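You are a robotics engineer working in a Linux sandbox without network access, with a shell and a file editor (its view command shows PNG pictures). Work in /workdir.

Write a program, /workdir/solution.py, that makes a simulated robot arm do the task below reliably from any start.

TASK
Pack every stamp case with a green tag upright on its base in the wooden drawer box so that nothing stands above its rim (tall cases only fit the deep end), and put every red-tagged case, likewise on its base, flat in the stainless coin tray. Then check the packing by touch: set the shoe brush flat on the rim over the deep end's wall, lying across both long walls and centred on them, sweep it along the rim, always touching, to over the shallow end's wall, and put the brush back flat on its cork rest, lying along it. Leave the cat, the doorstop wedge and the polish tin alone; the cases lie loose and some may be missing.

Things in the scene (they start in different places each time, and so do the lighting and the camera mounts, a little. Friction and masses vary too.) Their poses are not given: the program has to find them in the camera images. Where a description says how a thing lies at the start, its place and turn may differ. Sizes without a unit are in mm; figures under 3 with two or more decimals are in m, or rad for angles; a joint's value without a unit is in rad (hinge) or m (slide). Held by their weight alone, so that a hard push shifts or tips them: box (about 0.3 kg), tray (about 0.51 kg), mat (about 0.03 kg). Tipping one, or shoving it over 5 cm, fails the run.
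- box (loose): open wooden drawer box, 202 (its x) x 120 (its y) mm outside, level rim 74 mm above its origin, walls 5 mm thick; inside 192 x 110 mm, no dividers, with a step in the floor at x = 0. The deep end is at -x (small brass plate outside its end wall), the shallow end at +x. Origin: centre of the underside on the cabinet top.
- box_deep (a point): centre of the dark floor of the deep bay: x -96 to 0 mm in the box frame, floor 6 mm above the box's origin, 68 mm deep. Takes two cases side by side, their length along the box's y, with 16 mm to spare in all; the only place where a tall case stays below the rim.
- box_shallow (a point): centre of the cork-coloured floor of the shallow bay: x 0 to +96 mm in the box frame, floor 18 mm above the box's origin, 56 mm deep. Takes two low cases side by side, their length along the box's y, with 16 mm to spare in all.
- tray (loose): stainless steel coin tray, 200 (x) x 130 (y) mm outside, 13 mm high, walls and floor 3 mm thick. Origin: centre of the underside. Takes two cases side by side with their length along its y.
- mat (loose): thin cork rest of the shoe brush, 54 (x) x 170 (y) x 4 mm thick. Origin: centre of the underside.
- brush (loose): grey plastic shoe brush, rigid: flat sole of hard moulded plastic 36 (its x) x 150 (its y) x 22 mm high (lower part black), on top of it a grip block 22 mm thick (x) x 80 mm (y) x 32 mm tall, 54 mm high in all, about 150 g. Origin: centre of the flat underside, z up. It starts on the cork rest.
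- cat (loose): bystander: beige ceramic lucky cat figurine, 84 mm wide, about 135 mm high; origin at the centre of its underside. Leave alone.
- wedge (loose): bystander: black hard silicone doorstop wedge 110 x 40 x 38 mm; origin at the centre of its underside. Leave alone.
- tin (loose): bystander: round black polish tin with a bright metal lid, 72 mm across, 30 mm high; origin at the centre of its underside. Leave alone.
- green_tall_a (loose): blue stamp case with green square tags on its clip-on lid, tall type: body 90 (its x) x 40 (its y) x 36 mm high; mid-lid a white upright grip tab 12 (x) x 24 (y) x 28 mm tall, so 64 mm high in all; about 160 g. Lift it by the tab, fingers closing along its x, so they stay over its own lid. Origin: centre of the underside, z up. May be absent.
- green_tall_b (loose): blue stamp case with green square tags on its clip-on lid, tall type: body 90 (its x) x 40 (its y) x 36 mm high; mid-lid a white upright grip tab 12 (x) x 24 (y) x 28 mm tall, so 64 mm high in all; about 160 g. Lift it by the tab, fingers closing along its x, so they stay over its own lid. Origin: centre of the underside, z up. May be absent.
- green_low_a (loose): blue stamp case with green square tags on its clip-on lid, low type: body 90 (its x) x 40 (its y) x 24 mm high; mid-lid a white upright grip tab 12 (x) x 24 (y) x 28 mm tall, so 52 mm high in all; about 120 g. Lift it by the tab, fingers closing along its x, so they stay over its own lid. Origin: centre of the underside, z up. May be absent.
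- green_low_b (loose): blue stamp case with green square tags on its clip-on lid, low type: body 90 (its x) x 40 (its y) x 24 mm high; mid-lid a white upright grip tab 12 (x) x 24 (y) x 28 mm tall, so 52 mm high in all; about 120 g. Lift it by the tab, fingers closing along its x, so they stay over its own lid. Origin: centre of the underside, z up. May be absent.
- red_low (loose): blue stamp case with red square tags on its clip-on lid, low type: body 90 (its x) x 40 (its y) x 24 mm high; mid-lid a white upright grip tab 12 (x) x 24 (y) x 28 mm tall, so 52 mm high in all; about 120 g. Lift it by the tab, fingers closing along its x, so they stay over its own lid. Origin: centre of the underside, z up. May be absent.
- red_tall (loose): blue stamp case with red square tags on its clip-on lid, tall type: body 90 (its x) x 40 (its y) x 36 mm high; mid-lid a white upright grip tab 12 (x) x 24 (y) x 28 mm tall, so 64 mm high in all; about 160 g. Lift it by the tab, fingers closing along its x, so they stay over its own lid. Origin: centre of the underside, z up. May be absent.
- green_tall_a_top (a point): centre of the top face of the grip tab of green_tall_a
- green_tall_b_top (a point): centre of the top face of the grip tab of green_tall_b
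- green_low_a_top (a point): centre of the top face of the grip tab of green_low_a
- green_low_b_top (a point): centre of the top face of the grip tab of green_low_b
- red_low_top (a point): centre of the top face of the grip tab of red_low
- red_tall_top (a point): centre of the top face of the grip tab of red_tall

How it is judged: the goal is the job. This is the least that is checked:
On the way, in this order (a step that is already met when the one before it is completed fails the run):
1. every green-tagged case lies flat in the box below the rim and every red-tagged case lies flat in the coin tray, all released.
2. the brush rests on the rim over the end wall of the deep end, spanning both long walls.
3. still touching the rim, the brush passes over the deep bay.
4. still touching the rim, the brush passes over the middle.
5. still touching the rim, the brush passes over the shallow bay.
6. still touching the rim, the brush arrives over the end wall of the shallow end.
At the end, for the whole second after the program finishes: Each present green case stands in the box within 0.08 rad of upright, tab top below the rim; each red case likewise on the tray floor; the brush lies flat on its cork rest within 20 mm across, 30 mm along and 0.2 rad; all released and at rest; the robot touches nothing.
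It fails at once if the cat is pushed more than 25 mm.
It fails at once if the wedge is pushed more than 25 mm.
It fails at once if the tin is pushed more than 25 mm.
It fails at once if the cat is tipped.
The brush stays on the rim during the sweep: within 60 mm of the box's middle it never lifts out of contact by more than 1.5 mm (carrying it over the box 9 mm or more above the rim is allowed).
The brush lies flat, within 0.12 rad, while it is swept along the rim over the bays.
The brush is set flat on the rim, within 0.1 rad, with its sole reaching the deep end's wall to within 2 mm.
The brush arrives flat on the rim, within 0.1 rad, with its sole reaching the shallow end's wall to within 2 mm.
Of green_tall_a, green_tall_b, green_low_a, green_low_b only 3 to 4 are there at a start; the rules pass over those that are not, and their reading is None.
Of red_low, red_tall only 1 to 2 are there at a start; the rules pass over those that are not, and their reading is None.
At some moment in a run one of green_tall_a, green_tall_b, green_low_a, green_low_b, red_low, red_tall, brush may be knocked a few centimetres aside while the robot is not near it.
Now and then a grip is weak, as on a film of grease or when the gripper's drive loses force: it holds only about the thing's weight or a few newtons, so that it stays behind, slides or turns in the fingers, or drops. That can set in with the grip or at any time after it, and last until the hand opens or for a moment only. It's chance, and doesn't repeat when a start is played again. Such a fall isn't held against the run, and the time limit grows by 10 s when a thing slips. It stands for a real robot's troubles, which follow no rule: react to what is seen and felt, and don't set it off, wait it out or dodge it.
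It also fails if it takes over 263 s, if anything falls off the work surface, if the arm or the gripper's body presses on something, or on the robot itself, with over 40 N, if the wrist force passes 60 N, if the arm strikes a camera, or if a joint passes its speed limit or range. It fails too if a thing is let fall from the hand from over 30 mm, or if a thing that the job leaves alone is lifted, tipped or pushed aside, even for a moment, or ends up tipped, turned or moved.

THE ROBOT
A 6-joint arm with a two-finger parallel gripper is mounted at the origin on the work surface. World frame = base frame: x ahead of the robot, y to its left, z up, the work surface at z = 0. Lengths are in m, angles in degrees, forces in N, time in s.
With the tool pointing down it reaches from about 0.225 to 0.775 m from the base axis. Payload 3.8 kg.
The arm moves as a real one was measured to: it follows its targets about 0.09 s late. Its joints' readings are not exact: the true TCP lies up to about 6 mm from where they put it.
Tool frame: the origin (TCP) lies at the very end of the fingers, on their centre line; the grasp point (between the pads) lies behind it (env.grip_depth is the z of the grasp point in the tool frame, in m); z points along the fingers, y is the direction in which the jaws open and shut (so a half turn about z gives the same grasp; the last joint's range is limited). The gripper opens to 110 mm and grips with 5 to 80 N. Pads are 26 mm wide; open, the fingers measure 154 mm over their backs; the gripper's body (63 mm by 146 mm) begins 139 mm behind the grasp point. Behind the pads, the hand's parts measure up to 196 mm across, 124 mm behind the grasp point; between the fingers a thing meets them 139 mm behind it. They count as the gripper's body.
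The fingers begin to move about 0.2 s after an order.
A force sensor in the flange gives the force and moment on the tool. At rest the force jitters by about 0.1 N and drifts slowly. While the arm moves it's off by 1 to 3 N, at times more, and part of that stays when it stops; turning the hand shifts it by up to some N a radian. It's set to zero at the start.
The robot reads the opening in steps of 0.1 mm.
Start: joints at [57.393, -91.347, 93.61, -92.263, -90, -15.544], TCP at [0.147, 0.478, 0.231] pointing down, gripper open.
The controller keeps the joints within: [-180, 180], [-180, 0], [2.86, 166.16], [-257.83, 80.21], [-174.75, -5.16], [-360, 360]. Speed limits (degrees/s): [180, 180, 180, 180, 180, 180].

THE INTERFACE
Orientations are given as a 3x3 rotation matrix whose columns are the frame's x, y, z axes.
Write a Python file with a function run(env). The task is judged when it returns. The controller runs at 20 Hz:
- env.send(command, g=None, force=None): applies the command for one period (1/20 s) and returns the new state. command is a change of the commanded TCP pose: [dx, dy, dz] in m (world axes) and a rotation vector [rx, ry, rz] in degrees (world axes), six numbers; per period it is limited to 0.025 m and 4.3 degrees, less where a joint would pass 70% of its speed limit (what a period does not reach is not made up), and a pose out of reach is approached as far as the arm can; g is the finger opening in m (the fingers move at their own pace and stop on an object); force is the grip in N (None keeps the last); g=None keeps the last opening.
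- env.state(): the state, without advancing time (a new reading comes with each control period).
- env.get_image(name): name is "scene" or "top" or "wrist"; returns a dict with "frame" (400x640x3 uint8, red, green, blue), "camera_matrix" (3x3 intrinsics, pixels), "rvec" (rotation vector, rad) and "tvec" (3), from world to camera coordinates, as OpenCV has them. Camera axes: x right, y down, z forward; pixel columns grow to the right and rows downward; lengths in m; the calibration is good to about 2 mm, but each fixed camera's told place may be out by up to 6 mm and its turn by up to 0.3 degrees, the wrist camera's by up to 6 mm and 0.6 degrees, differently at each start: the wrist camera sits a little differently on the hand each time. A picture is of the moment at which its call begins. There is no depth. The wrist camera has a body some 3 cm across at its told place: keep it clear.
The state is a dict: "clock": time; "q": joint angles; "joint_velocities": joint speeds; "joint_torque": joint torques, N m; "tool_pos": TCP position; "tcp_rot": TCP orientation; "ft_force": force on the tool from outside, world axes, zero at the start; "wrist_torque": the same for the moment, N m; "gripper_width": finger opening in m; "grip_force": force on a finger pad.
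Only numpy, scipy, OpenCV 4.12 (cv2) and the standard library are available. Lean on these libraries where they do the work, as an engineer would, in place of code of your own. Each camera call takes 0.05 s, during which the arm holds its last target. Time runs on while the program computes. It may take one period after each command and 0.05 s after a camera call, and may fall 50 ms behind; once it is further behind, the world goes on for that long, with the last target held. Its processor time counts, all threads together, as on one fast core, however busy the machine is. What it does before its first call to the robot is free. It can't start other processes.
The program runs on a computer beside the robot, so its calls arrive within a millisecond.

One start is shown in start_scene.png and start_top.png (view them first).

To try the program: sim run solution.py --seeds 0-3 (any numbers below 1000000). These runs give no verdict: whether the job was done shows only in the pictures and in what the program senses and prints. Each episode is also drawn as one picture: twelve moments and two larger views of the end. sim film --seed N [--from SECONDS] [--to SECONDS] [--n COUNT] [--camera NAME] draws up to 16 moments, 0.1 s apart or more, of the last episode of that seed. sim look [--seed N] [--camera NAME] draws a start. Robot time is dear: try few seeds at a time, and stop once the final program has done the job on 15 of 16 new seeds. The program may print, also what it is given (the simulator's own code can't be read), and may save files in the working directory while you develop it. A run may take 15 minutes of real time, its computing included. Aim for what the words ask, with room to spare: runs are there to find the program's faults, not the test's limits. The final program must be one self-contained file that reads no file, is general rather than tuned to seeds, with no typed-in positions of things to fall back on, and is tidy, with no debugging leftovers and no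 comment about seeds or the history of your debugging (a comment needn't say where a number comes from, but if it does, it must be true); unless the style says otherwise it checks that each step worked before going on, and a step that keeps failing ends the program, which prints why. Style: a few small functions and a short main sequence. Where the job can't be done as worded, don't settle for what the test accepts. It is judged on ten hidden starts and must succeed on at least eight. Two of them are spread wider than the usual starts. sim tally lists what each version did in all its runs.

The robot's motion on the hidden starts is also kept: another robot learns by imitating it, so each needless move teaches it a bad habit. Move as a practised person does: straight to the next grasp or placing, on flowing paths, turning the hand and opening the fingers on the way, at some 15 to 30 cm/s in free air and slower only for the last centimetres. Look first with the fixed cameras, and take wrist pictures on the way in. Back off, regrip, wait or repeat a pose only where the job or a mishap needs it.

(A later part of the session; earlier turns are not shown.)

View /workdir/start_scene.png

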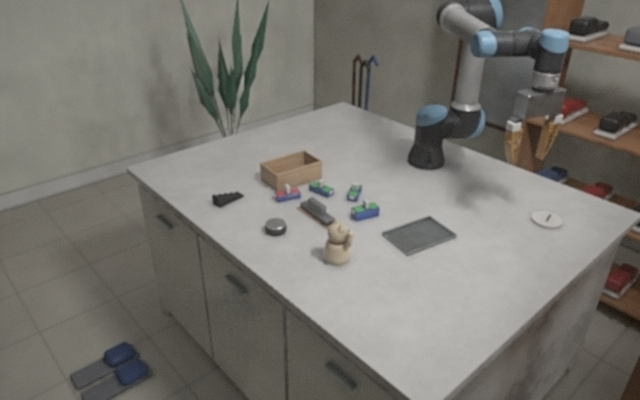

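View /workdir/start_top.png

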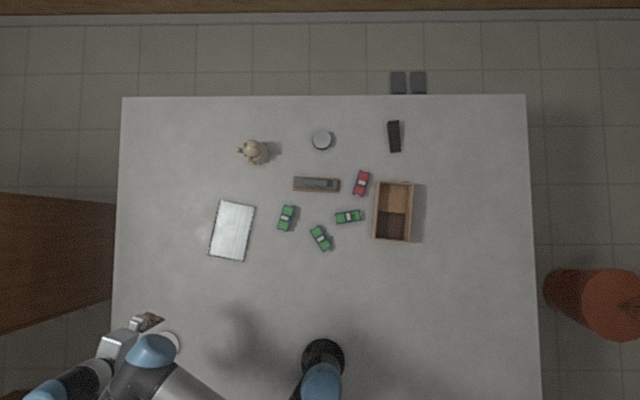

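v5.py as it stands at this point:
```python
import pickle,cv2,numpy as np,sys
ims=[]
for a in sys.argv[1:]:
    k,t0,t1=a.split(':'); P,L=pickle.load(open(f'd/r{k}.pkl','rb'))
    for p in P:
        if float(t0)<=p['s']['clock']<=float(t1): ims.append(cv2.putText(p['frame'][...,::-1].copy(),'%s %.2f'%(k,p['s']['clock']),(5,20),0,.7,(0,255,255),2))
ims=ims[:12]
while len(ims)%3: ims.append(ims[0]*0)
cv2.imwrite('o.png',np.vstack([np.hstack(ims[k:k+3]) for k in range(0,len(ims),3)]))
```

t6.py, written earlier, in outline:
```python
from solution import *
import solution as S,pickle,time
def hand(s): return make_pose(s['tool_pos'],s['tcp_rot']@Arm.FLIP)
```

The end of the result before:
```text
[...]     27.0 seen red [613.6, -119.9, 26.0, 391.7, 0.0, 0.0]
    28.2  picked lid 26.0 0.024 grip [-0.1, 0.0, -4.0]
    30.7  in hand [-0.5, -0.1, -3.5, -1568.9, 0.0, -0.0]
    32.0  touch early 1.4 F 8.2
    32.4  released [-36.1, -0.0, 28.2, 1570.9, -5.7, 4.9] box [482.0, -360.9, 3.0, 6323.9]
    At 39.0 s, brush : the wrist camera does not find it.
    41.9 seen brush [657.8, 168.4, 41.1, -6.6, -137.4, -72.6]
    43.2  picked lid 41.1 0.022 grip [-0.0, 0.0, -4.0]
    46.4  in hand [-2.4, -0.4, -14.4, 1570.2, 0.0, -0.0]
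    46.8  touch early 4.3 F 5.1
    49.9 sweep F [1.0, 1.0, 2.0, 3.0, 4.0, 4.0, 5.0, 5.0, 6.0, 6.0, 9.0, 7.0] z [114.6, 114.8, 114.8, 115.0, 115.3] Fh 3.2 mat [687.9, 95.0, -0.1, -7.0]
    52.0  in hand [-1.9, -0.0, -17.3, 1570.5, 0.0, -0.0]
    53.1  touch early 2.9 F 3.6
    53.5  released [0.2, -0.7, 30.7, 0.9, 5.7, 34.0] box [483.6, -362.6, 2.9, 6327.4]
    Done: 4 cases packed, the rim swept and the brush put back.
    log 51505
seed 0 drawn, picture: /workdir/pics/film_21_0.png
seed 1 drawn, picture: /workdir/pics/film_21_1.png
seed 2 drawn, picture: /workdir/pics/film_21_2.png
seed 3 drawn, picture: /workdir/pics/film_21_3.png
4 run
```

```bash
cd /workdir; python3 v5.py 56968:49:50 51505:34:47; python3 - <<'E'
import pickle,numpy as np
for k,t in((21884,40.3),(56968,53.6),(35361,51.3)):
    P,L=pickle.load(open(f'd/r{k}.pkl','rb'))
    print(np.round([l[0]['ft_force'][2] for l in L if t-3.6<l[0]['clock']<t+.6],1))
E
```

View /workdir/o.png

```text
[-1.8 -2.  -1.4 -1.3 -1.6 -1.  -1.5 -1.7 -1.2 -0.9 -0.4  8.4 10.5  3.5
  0.9  0.8  0.7  0.9  0.7  1.8  1.9  2.3  2.4  2.3  2.4  1.9  2.4  1.4
  2.   2.   2.7  2.1  2.2  3.3  3.1  3.3  3.4  3.4  2.9  3.5  3.7  4.1
  4.   4.7  4.5  5.   5.1  4.8  4.5  5.1  5.   4.9  5.2  5.7  5.9  6.1
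  5.2  5.1  6.1  5.9  5.8  6.5  5.8  5.9  6.3  5.4  5.   4.8  5.2  5.3
  5.5  5.6  5.2  2.4 -3.7 -4.4 -3.2 -1.7 -1.  -0.1 -0.4 -1.4 -1.6 -1.4]
[-0.7 -1.  -1.  -1.1 -0.9 -0.9 -0.5  0.2 -0.3  0.4  5.1  8.6  3.3  1.4
  1.2  1.4  1.2  1.5  1.7  2.   2.   1.5  2.   2.   1.9  2.7  3.2  3.5
  3.1  3.6  3.2  3.1  3.2  2.6  3.6  3.5  4.3  3.6  3.5  3.8  4.1  4.1
  4.   4.1  4.9  5.   4.7  5.2  5.   5.5  5.8  5.4  5.5  5.9  5.4  5.9
  6.1  6.6  6.5  6.4  6.5  5.9  6.5  5.5  5.9  6.7  6.5  5.9  5.9  5.3
  5.4  5.2  2.2 -3.  -3.4 -3.3 -2.1 -0.2  0.  -0.4 -1.  -2.3 -1.6]
[-0.7 -1.2 -1.8 -1.8 -1.9 -2.2 -1.7 -1.4 -1.4 -1.3 -1.1  7.1  9.5  3.3
  0.9  0.9  1.3  1.5  0.7  0.7  1.4  1.4  1.8  1.8  2.2  1.7  2.2  1.6
  1.8  1.9  2.6  3.   2.7  2.3  2.6  2.   2.9  4.6  3.9  3.4  3.7  4.6
  4.3  4.5  4.7  5.2  5.   4.   4.8  4.7  5.4  5.8  6.2  6.   5.3  4.9
  5.3  5.3  5.2  4.7  4.5  5.6  6.   5.8  6.2  5.6  5.7  5.3  4.8  4.9
  4.8  4.5  4.6  2.1 -4.2 -3.6 -5.6 -3.9 -2.9 -2.4 -1.6 -1.3 -1.   0.6]
```

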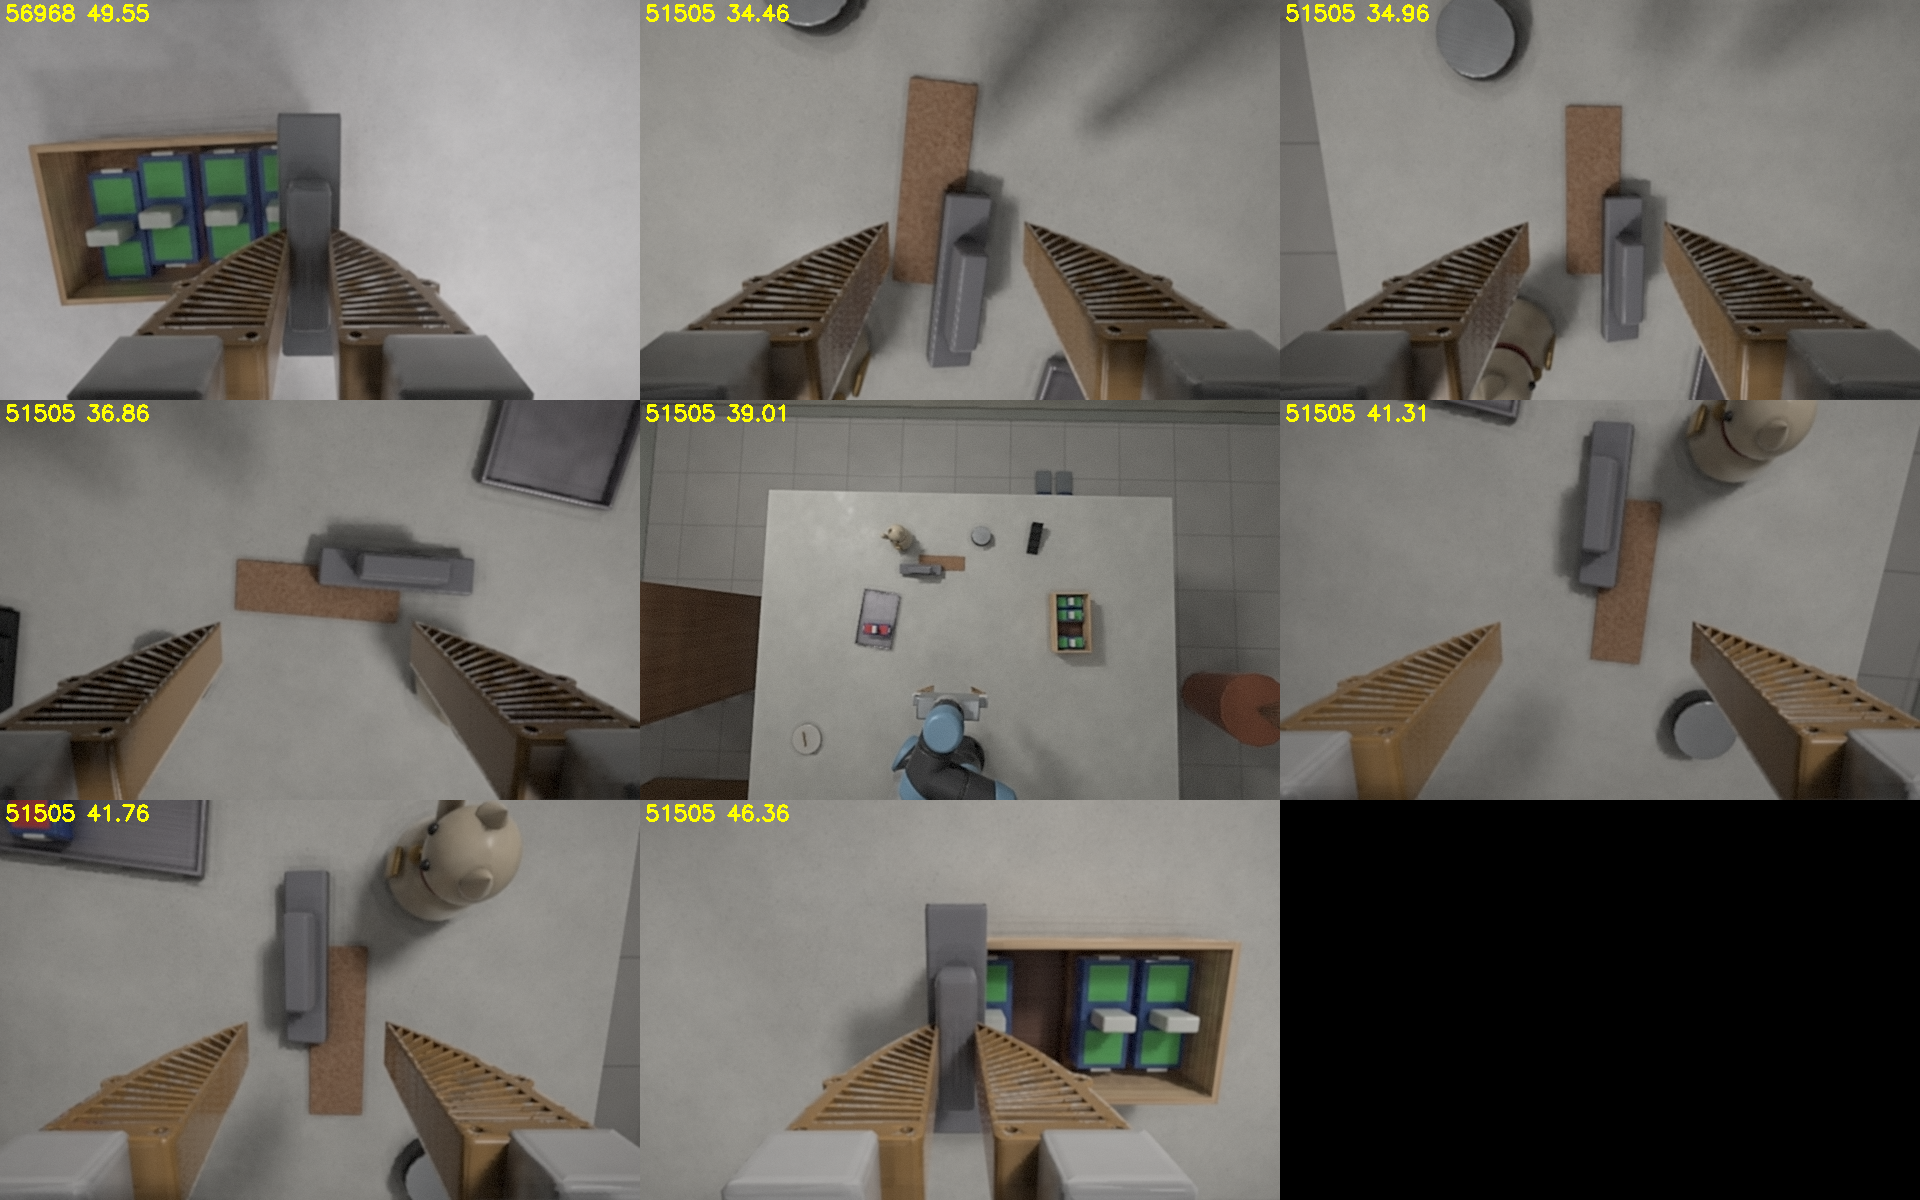

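```bash
cd /workdir; cat > t8.py <<'E'
from t6 import *
def draw(view,kind,p,im=None,col=(0,255,255)):
    if im is None: im=cv2.resize(view.frame[...,::-1],None,fx=2,fy=2,interpolation=cv2.INTER_CUBIC)
    for c,_ in parts(kind): cv2.polylines(im,[cv2.convexHull(((view.project(to_world(p,c))*2+.5)*16).astype('i4'))],True,col,1,cv2.LINE_AA,4)
    return im
if __name__=='__main__':
  P=pickle.load(open('d/r51505.pkl','rb'))[0]; ims=[]
  for v in views(P):
    if 34<v.t<42:
        G=find_brush(v,[.688,.097],.11,.025); R=[fit_thing(v,'brush',g,[.005,.005,.003,.1,0,0],(10,6,4,3)) for g in G]
        print(round(v.t,1),[g[[0,1,3]]*1e3 for g in G],[(p[:4]*1e3,float(round(m,2))) for p,m in R])
        p=max(R,key=lambda r:r[1])[0]; im=draw(v,'brush',p); u=v.project(to_world(upright(.658,.17,.02),[0,0,0]))*2
        ims.append(cv2.getRectSubPix(im,(500,500),tuple(map(float,u))))
        ims.append(cv2.getRectSubPix(cv2.cvtColor(cv2.resize(np.uint8(255*grey(v.frame/v.surface)),None,fx=2,fy=2),cv2.COLOR_GRAY2BGR),(500,500),tuple(map(float,u))))
  cv2.imwrite('o.png',np.vstack([np.hstack(ims[k:k+4]) for k in (0,4)]))
  for k,c in((51505,[.688,.097]),(56968,[.705,-.083]),(35361,[.706,.09]),(21884,[.678,.062])):
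    for p in pickle.load(open(f'd/r{k}.pkl','rb'))[0]:
      if p['name']=='top':
        v=View(p);G=find_brush(v,c,.11,.025); print(k,round(p['s']['clock']),[(q[:2]*1e3,float(round(m,2))) for q,m in (fit_thing(v,'brush',g,[.005,.005,0,.1,0,0],(4,3)) for g in G)])
E
python3 t8.py
```

View /workdir/o.png

```text
34.5 [array([ 608. ,  161. , 1483.5]), array([ 668. ,  185. , -959.9]), array([659. , 170. ,  87.3])] [(array([ 603. ,  161. ,   25. , 1553.4]), 0.38), (array([ 669.5,  182.6,   24.8, -978.9]), 0.14), (array([657.2, 175.2,  21.9,  54.1]), 0.38)]
35.0 [array([  608. ,   167. , -1570.8]), array([587. , 161. , 872.7]), array([  602. ,   194. , -1396.3])] [(array([  603. ,   171.9,    24.6, -1627.6]), 0.42), (array([586.5, 160.5,  25. , 854.5]), 0.09), (array([  604.7,   194.2,    25. , -1537.3]), 0.35)]
36.9 [array([662., 173.,   0.]), array([  692. ,   176. , -1483.5]), array([ 671. ,  188. , -785.4])] [(array([661.1, 170.3,  25.8,   2. ]), 0.38), (array([  690.9,   169.7,    24.4, -1485.1]), 0.21), (array([ 671.6,  191. ,   25.1, -944.7]), 0.18)]
41.3 [array([659. , 173. ,  87.3]), array([ 695. ,  140. , -785.4]), array([  707. ,   194. , -1483.5])] [(array([660. , 168.8,  27.2,  -7.8]), 0.57), (array([ 692.8,  137.4,   24.9, -743.5]), 0.14), (array([  706.7,   197.8,    24.9, -1566.9]), 0.27)]
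41.8 [array([659. , 173. ,  87.3]), array([  704. ,   194. , -1483.5]), array([  692. ,   185. , -1483.5])] [(array([660.3, 169. ,  27.8, -13.9]), 0.57), (array([  707.5,   200.3,    24.2, -1504.9]), 0.19), (array([  696. ,   185.3,    25.2, -1547. ]), 0.11)]
51505 0 [(array([692.,  74.]), 0.0), (array([689.,  95.]), 0.0), (array([635.,  68.]), 0.0)]
51505 8 [(array([692.,  77.]), 0.0), (array([635.,  68.]), 0.0), (array([689.,  92.]), 0.0)]
51505 16 [(array([695.,  74.]), 0.0), (array([689.,  95.]), 0.0), (array([635.,  68.]), 0.0)]
51505 25 [(array([692.,  74.]), 0.0), (array([689.,  92.]), 0.0), (array([704., 182.]), 0.0)]
51505 32 [(array([689.,  95.]), 0.0), (array([695.,  77.]), 0.0), (array([704., 182.]), 0.0)]
51505 39 [(array([653., 158.]), 0.0), (array([641., 167.]), 0.0), (array([683., 173.]), 0.0)]
51505 53 [(array([704., 176.]), 0.0), (array([632.,   5.]), 0.0), (array([770.,  89.]), 0.0)]
51505 54 [(array([791.,  98.]), 0.0), (array([629.,  -1.]), 0.0), (array([719., 191.]), 0.0)]
56968 0 [(array([700., -82.]), 0.0), (array([703., -64.]), 0.0), (array([718., -79.]), 0.0)]
56968 9 [(array([700., -85.]), 0.0), (array([679.,  11.]), 0.0), (array([673.,  -4.]), 0.0)]
56968 15 [(array([679.,  11.]), 0.0), (array([676.,  26.]), 0.0), (array([700., -85.]), 0.0)]
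56968 21 [(array([676.,  26.]), 0.0), (array([697., -82.]), 0.0), (array([685.,  14.]), 0.0)]
56968 30 [(array([697., -82.]), 0.0), (array([718., -79.]), 0.0), (array([739.,   8.]), 0.0)]
56968 37 [(array([700., -82.]), 0.0), (array([703., -61.]), 0.0), (array([679., -61.]), 0.0)]
56968 42 [(array([700., -82.]), 0.0), (array([703., -64.]), 0.0), (array([679., -61.]), 0.0)]
56968 57 [(array([730., -49.]), 0.0), (array([727., -34.]), 0.0), (array([790., -67.]), 0.0)]
56968 58 [(array([748., -37.]), 0.0), (array([757., -55.]), 0.0), (array([730., -34.]), 0.0)]
35361 0 [(array([716.,  85.]), 0.0), (array([713.,  67.]), 0.0), (array([659.,  13.]), 0.0)]
35361 7 [(array([716.,  88.]), 0.0), (array([716.,  67.]), 0.0), (array([659.,  22.]), 0.0)]
35361 14 [(array([716.,  88.]), 0.0), (array([716.,  67.]), 0.0), (array([746., 166.]), 0.0)]
35361 22 [(array([716.,  88.]), 0.0), (array([713.,  67.]), 0.0), (array([602., 199.]), 0.0)]
35361 30 [(array([716.,  88.]), 0.0), (array([716.,  67.]), 0.0), (array([737., 148.]), 0.0)]
35361 37 [(array([716.,  85.]), 0.0), (array([713.,  67.]), 0.0), (array([749., 166.]), 0.0)]
35361 42 [(array([716.,  88.]), 0.0), (array([713.,  67.]), 0.0), (array([746., 163.]), 0.0)]
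35361 54 [(array([611., 151.]), 0.0), (array([605., 136.]), 0.0), (array([602., 193.]), 0.0)]
35361 55 [(array([617., 151.]), 0.0), (array([608., 193.]), 0.0), (array([614., 136.]), 0.0)]
21884 0 [(array([568., -30.]), 0.0), (array([682., 150.]), 0.0), (array([754., 168.]), 0.0)]
21884 8 [(array([685., 147.]), 0.0), (array([751., 168.]), 0.0), (array([685.,  66.]), 0.0)]
21884 15 [(array([685., 147.]), 0.0), (array([751., 171.]), 0.0), (array([682.,  69.]), 0.0)]
21884 23 [(array([670., 141.]), 0.0), (array([739., 168.]), 0.0), (array([772., 165.]), 0.0)]
21884 30 [(array([679.,  45.]), 0.0), (array([670.,  66.]), 0.0), (array([730.,  -6.]), 0.0)]
21884 43 [(array([688., 138.]), 0.0), (array([736.,  21.]), 0.0), (array([718.,  93.]), 0.0)]
21884 44 [(array([709., 150.]), 0.0), (array([772.,  90.]), 0.0), (array([766., 111.]), 0.0)]
```

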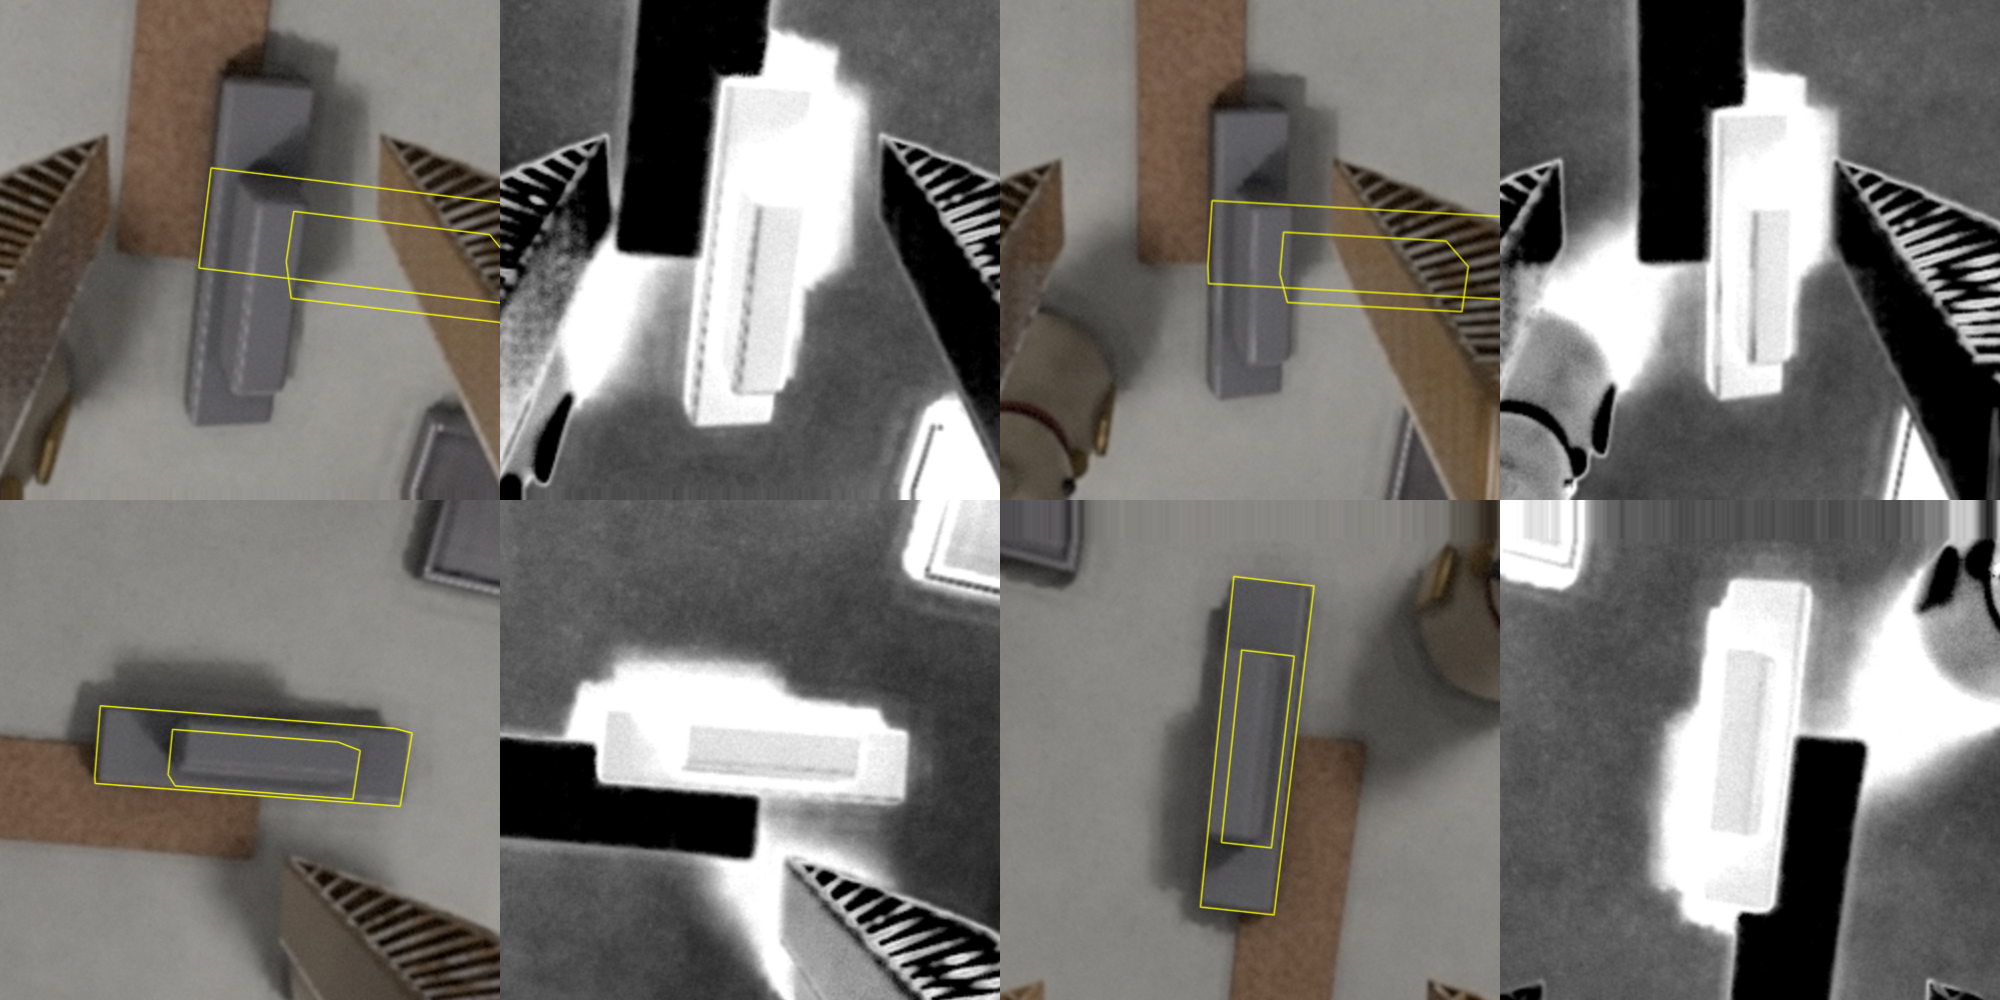

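```bash
cd /workdir; cat > t9.py <<'E'
from t6 import *
def m(v):
    c=cv2.GaussianBlur(v.frame/v.surface,(0,0),1); return np.uint8(np.clip(128+1200*(c@np.float32([-.7,-.3,1]))/(c.sum(2)+.15)*2,0,255))
ims=[]
for k,a,b in((51505,34,37),(51505,41,41.5),(56968,45,46),(35361,44,45),(21884,32,33)):
    for v in views(pickle.load(open(f'd/r{k}.pkl','rb'))[0]):
        if a<v.t<b: ims.append(m(v)[:,120:520])
ims=ims[1:]+ims[:1]*0+ims[:2]
T=[cv2.resize(m(View(pickle.load(open(f'd/s{i}.pkl','rb'))['top']))[110:210,270:370],None,fx=2,fy=2) for i in range(12)]+[cv2.resize(m(View([p for p in pickle.load(open('d/r51505.pkl','rb'))[0] if p['name']=='top'][-3]))[110:210,250:350],None,fx=2,fy=2)]*4
cv2.imwrite('o.png',np.vstack([np.hstack(ims[:4]),np.hstack(ims[4:8]),np.hstack(T[:8]),np.hstack(T[8:])]))
E
python3 t9.py
```

View /workdir/o.png

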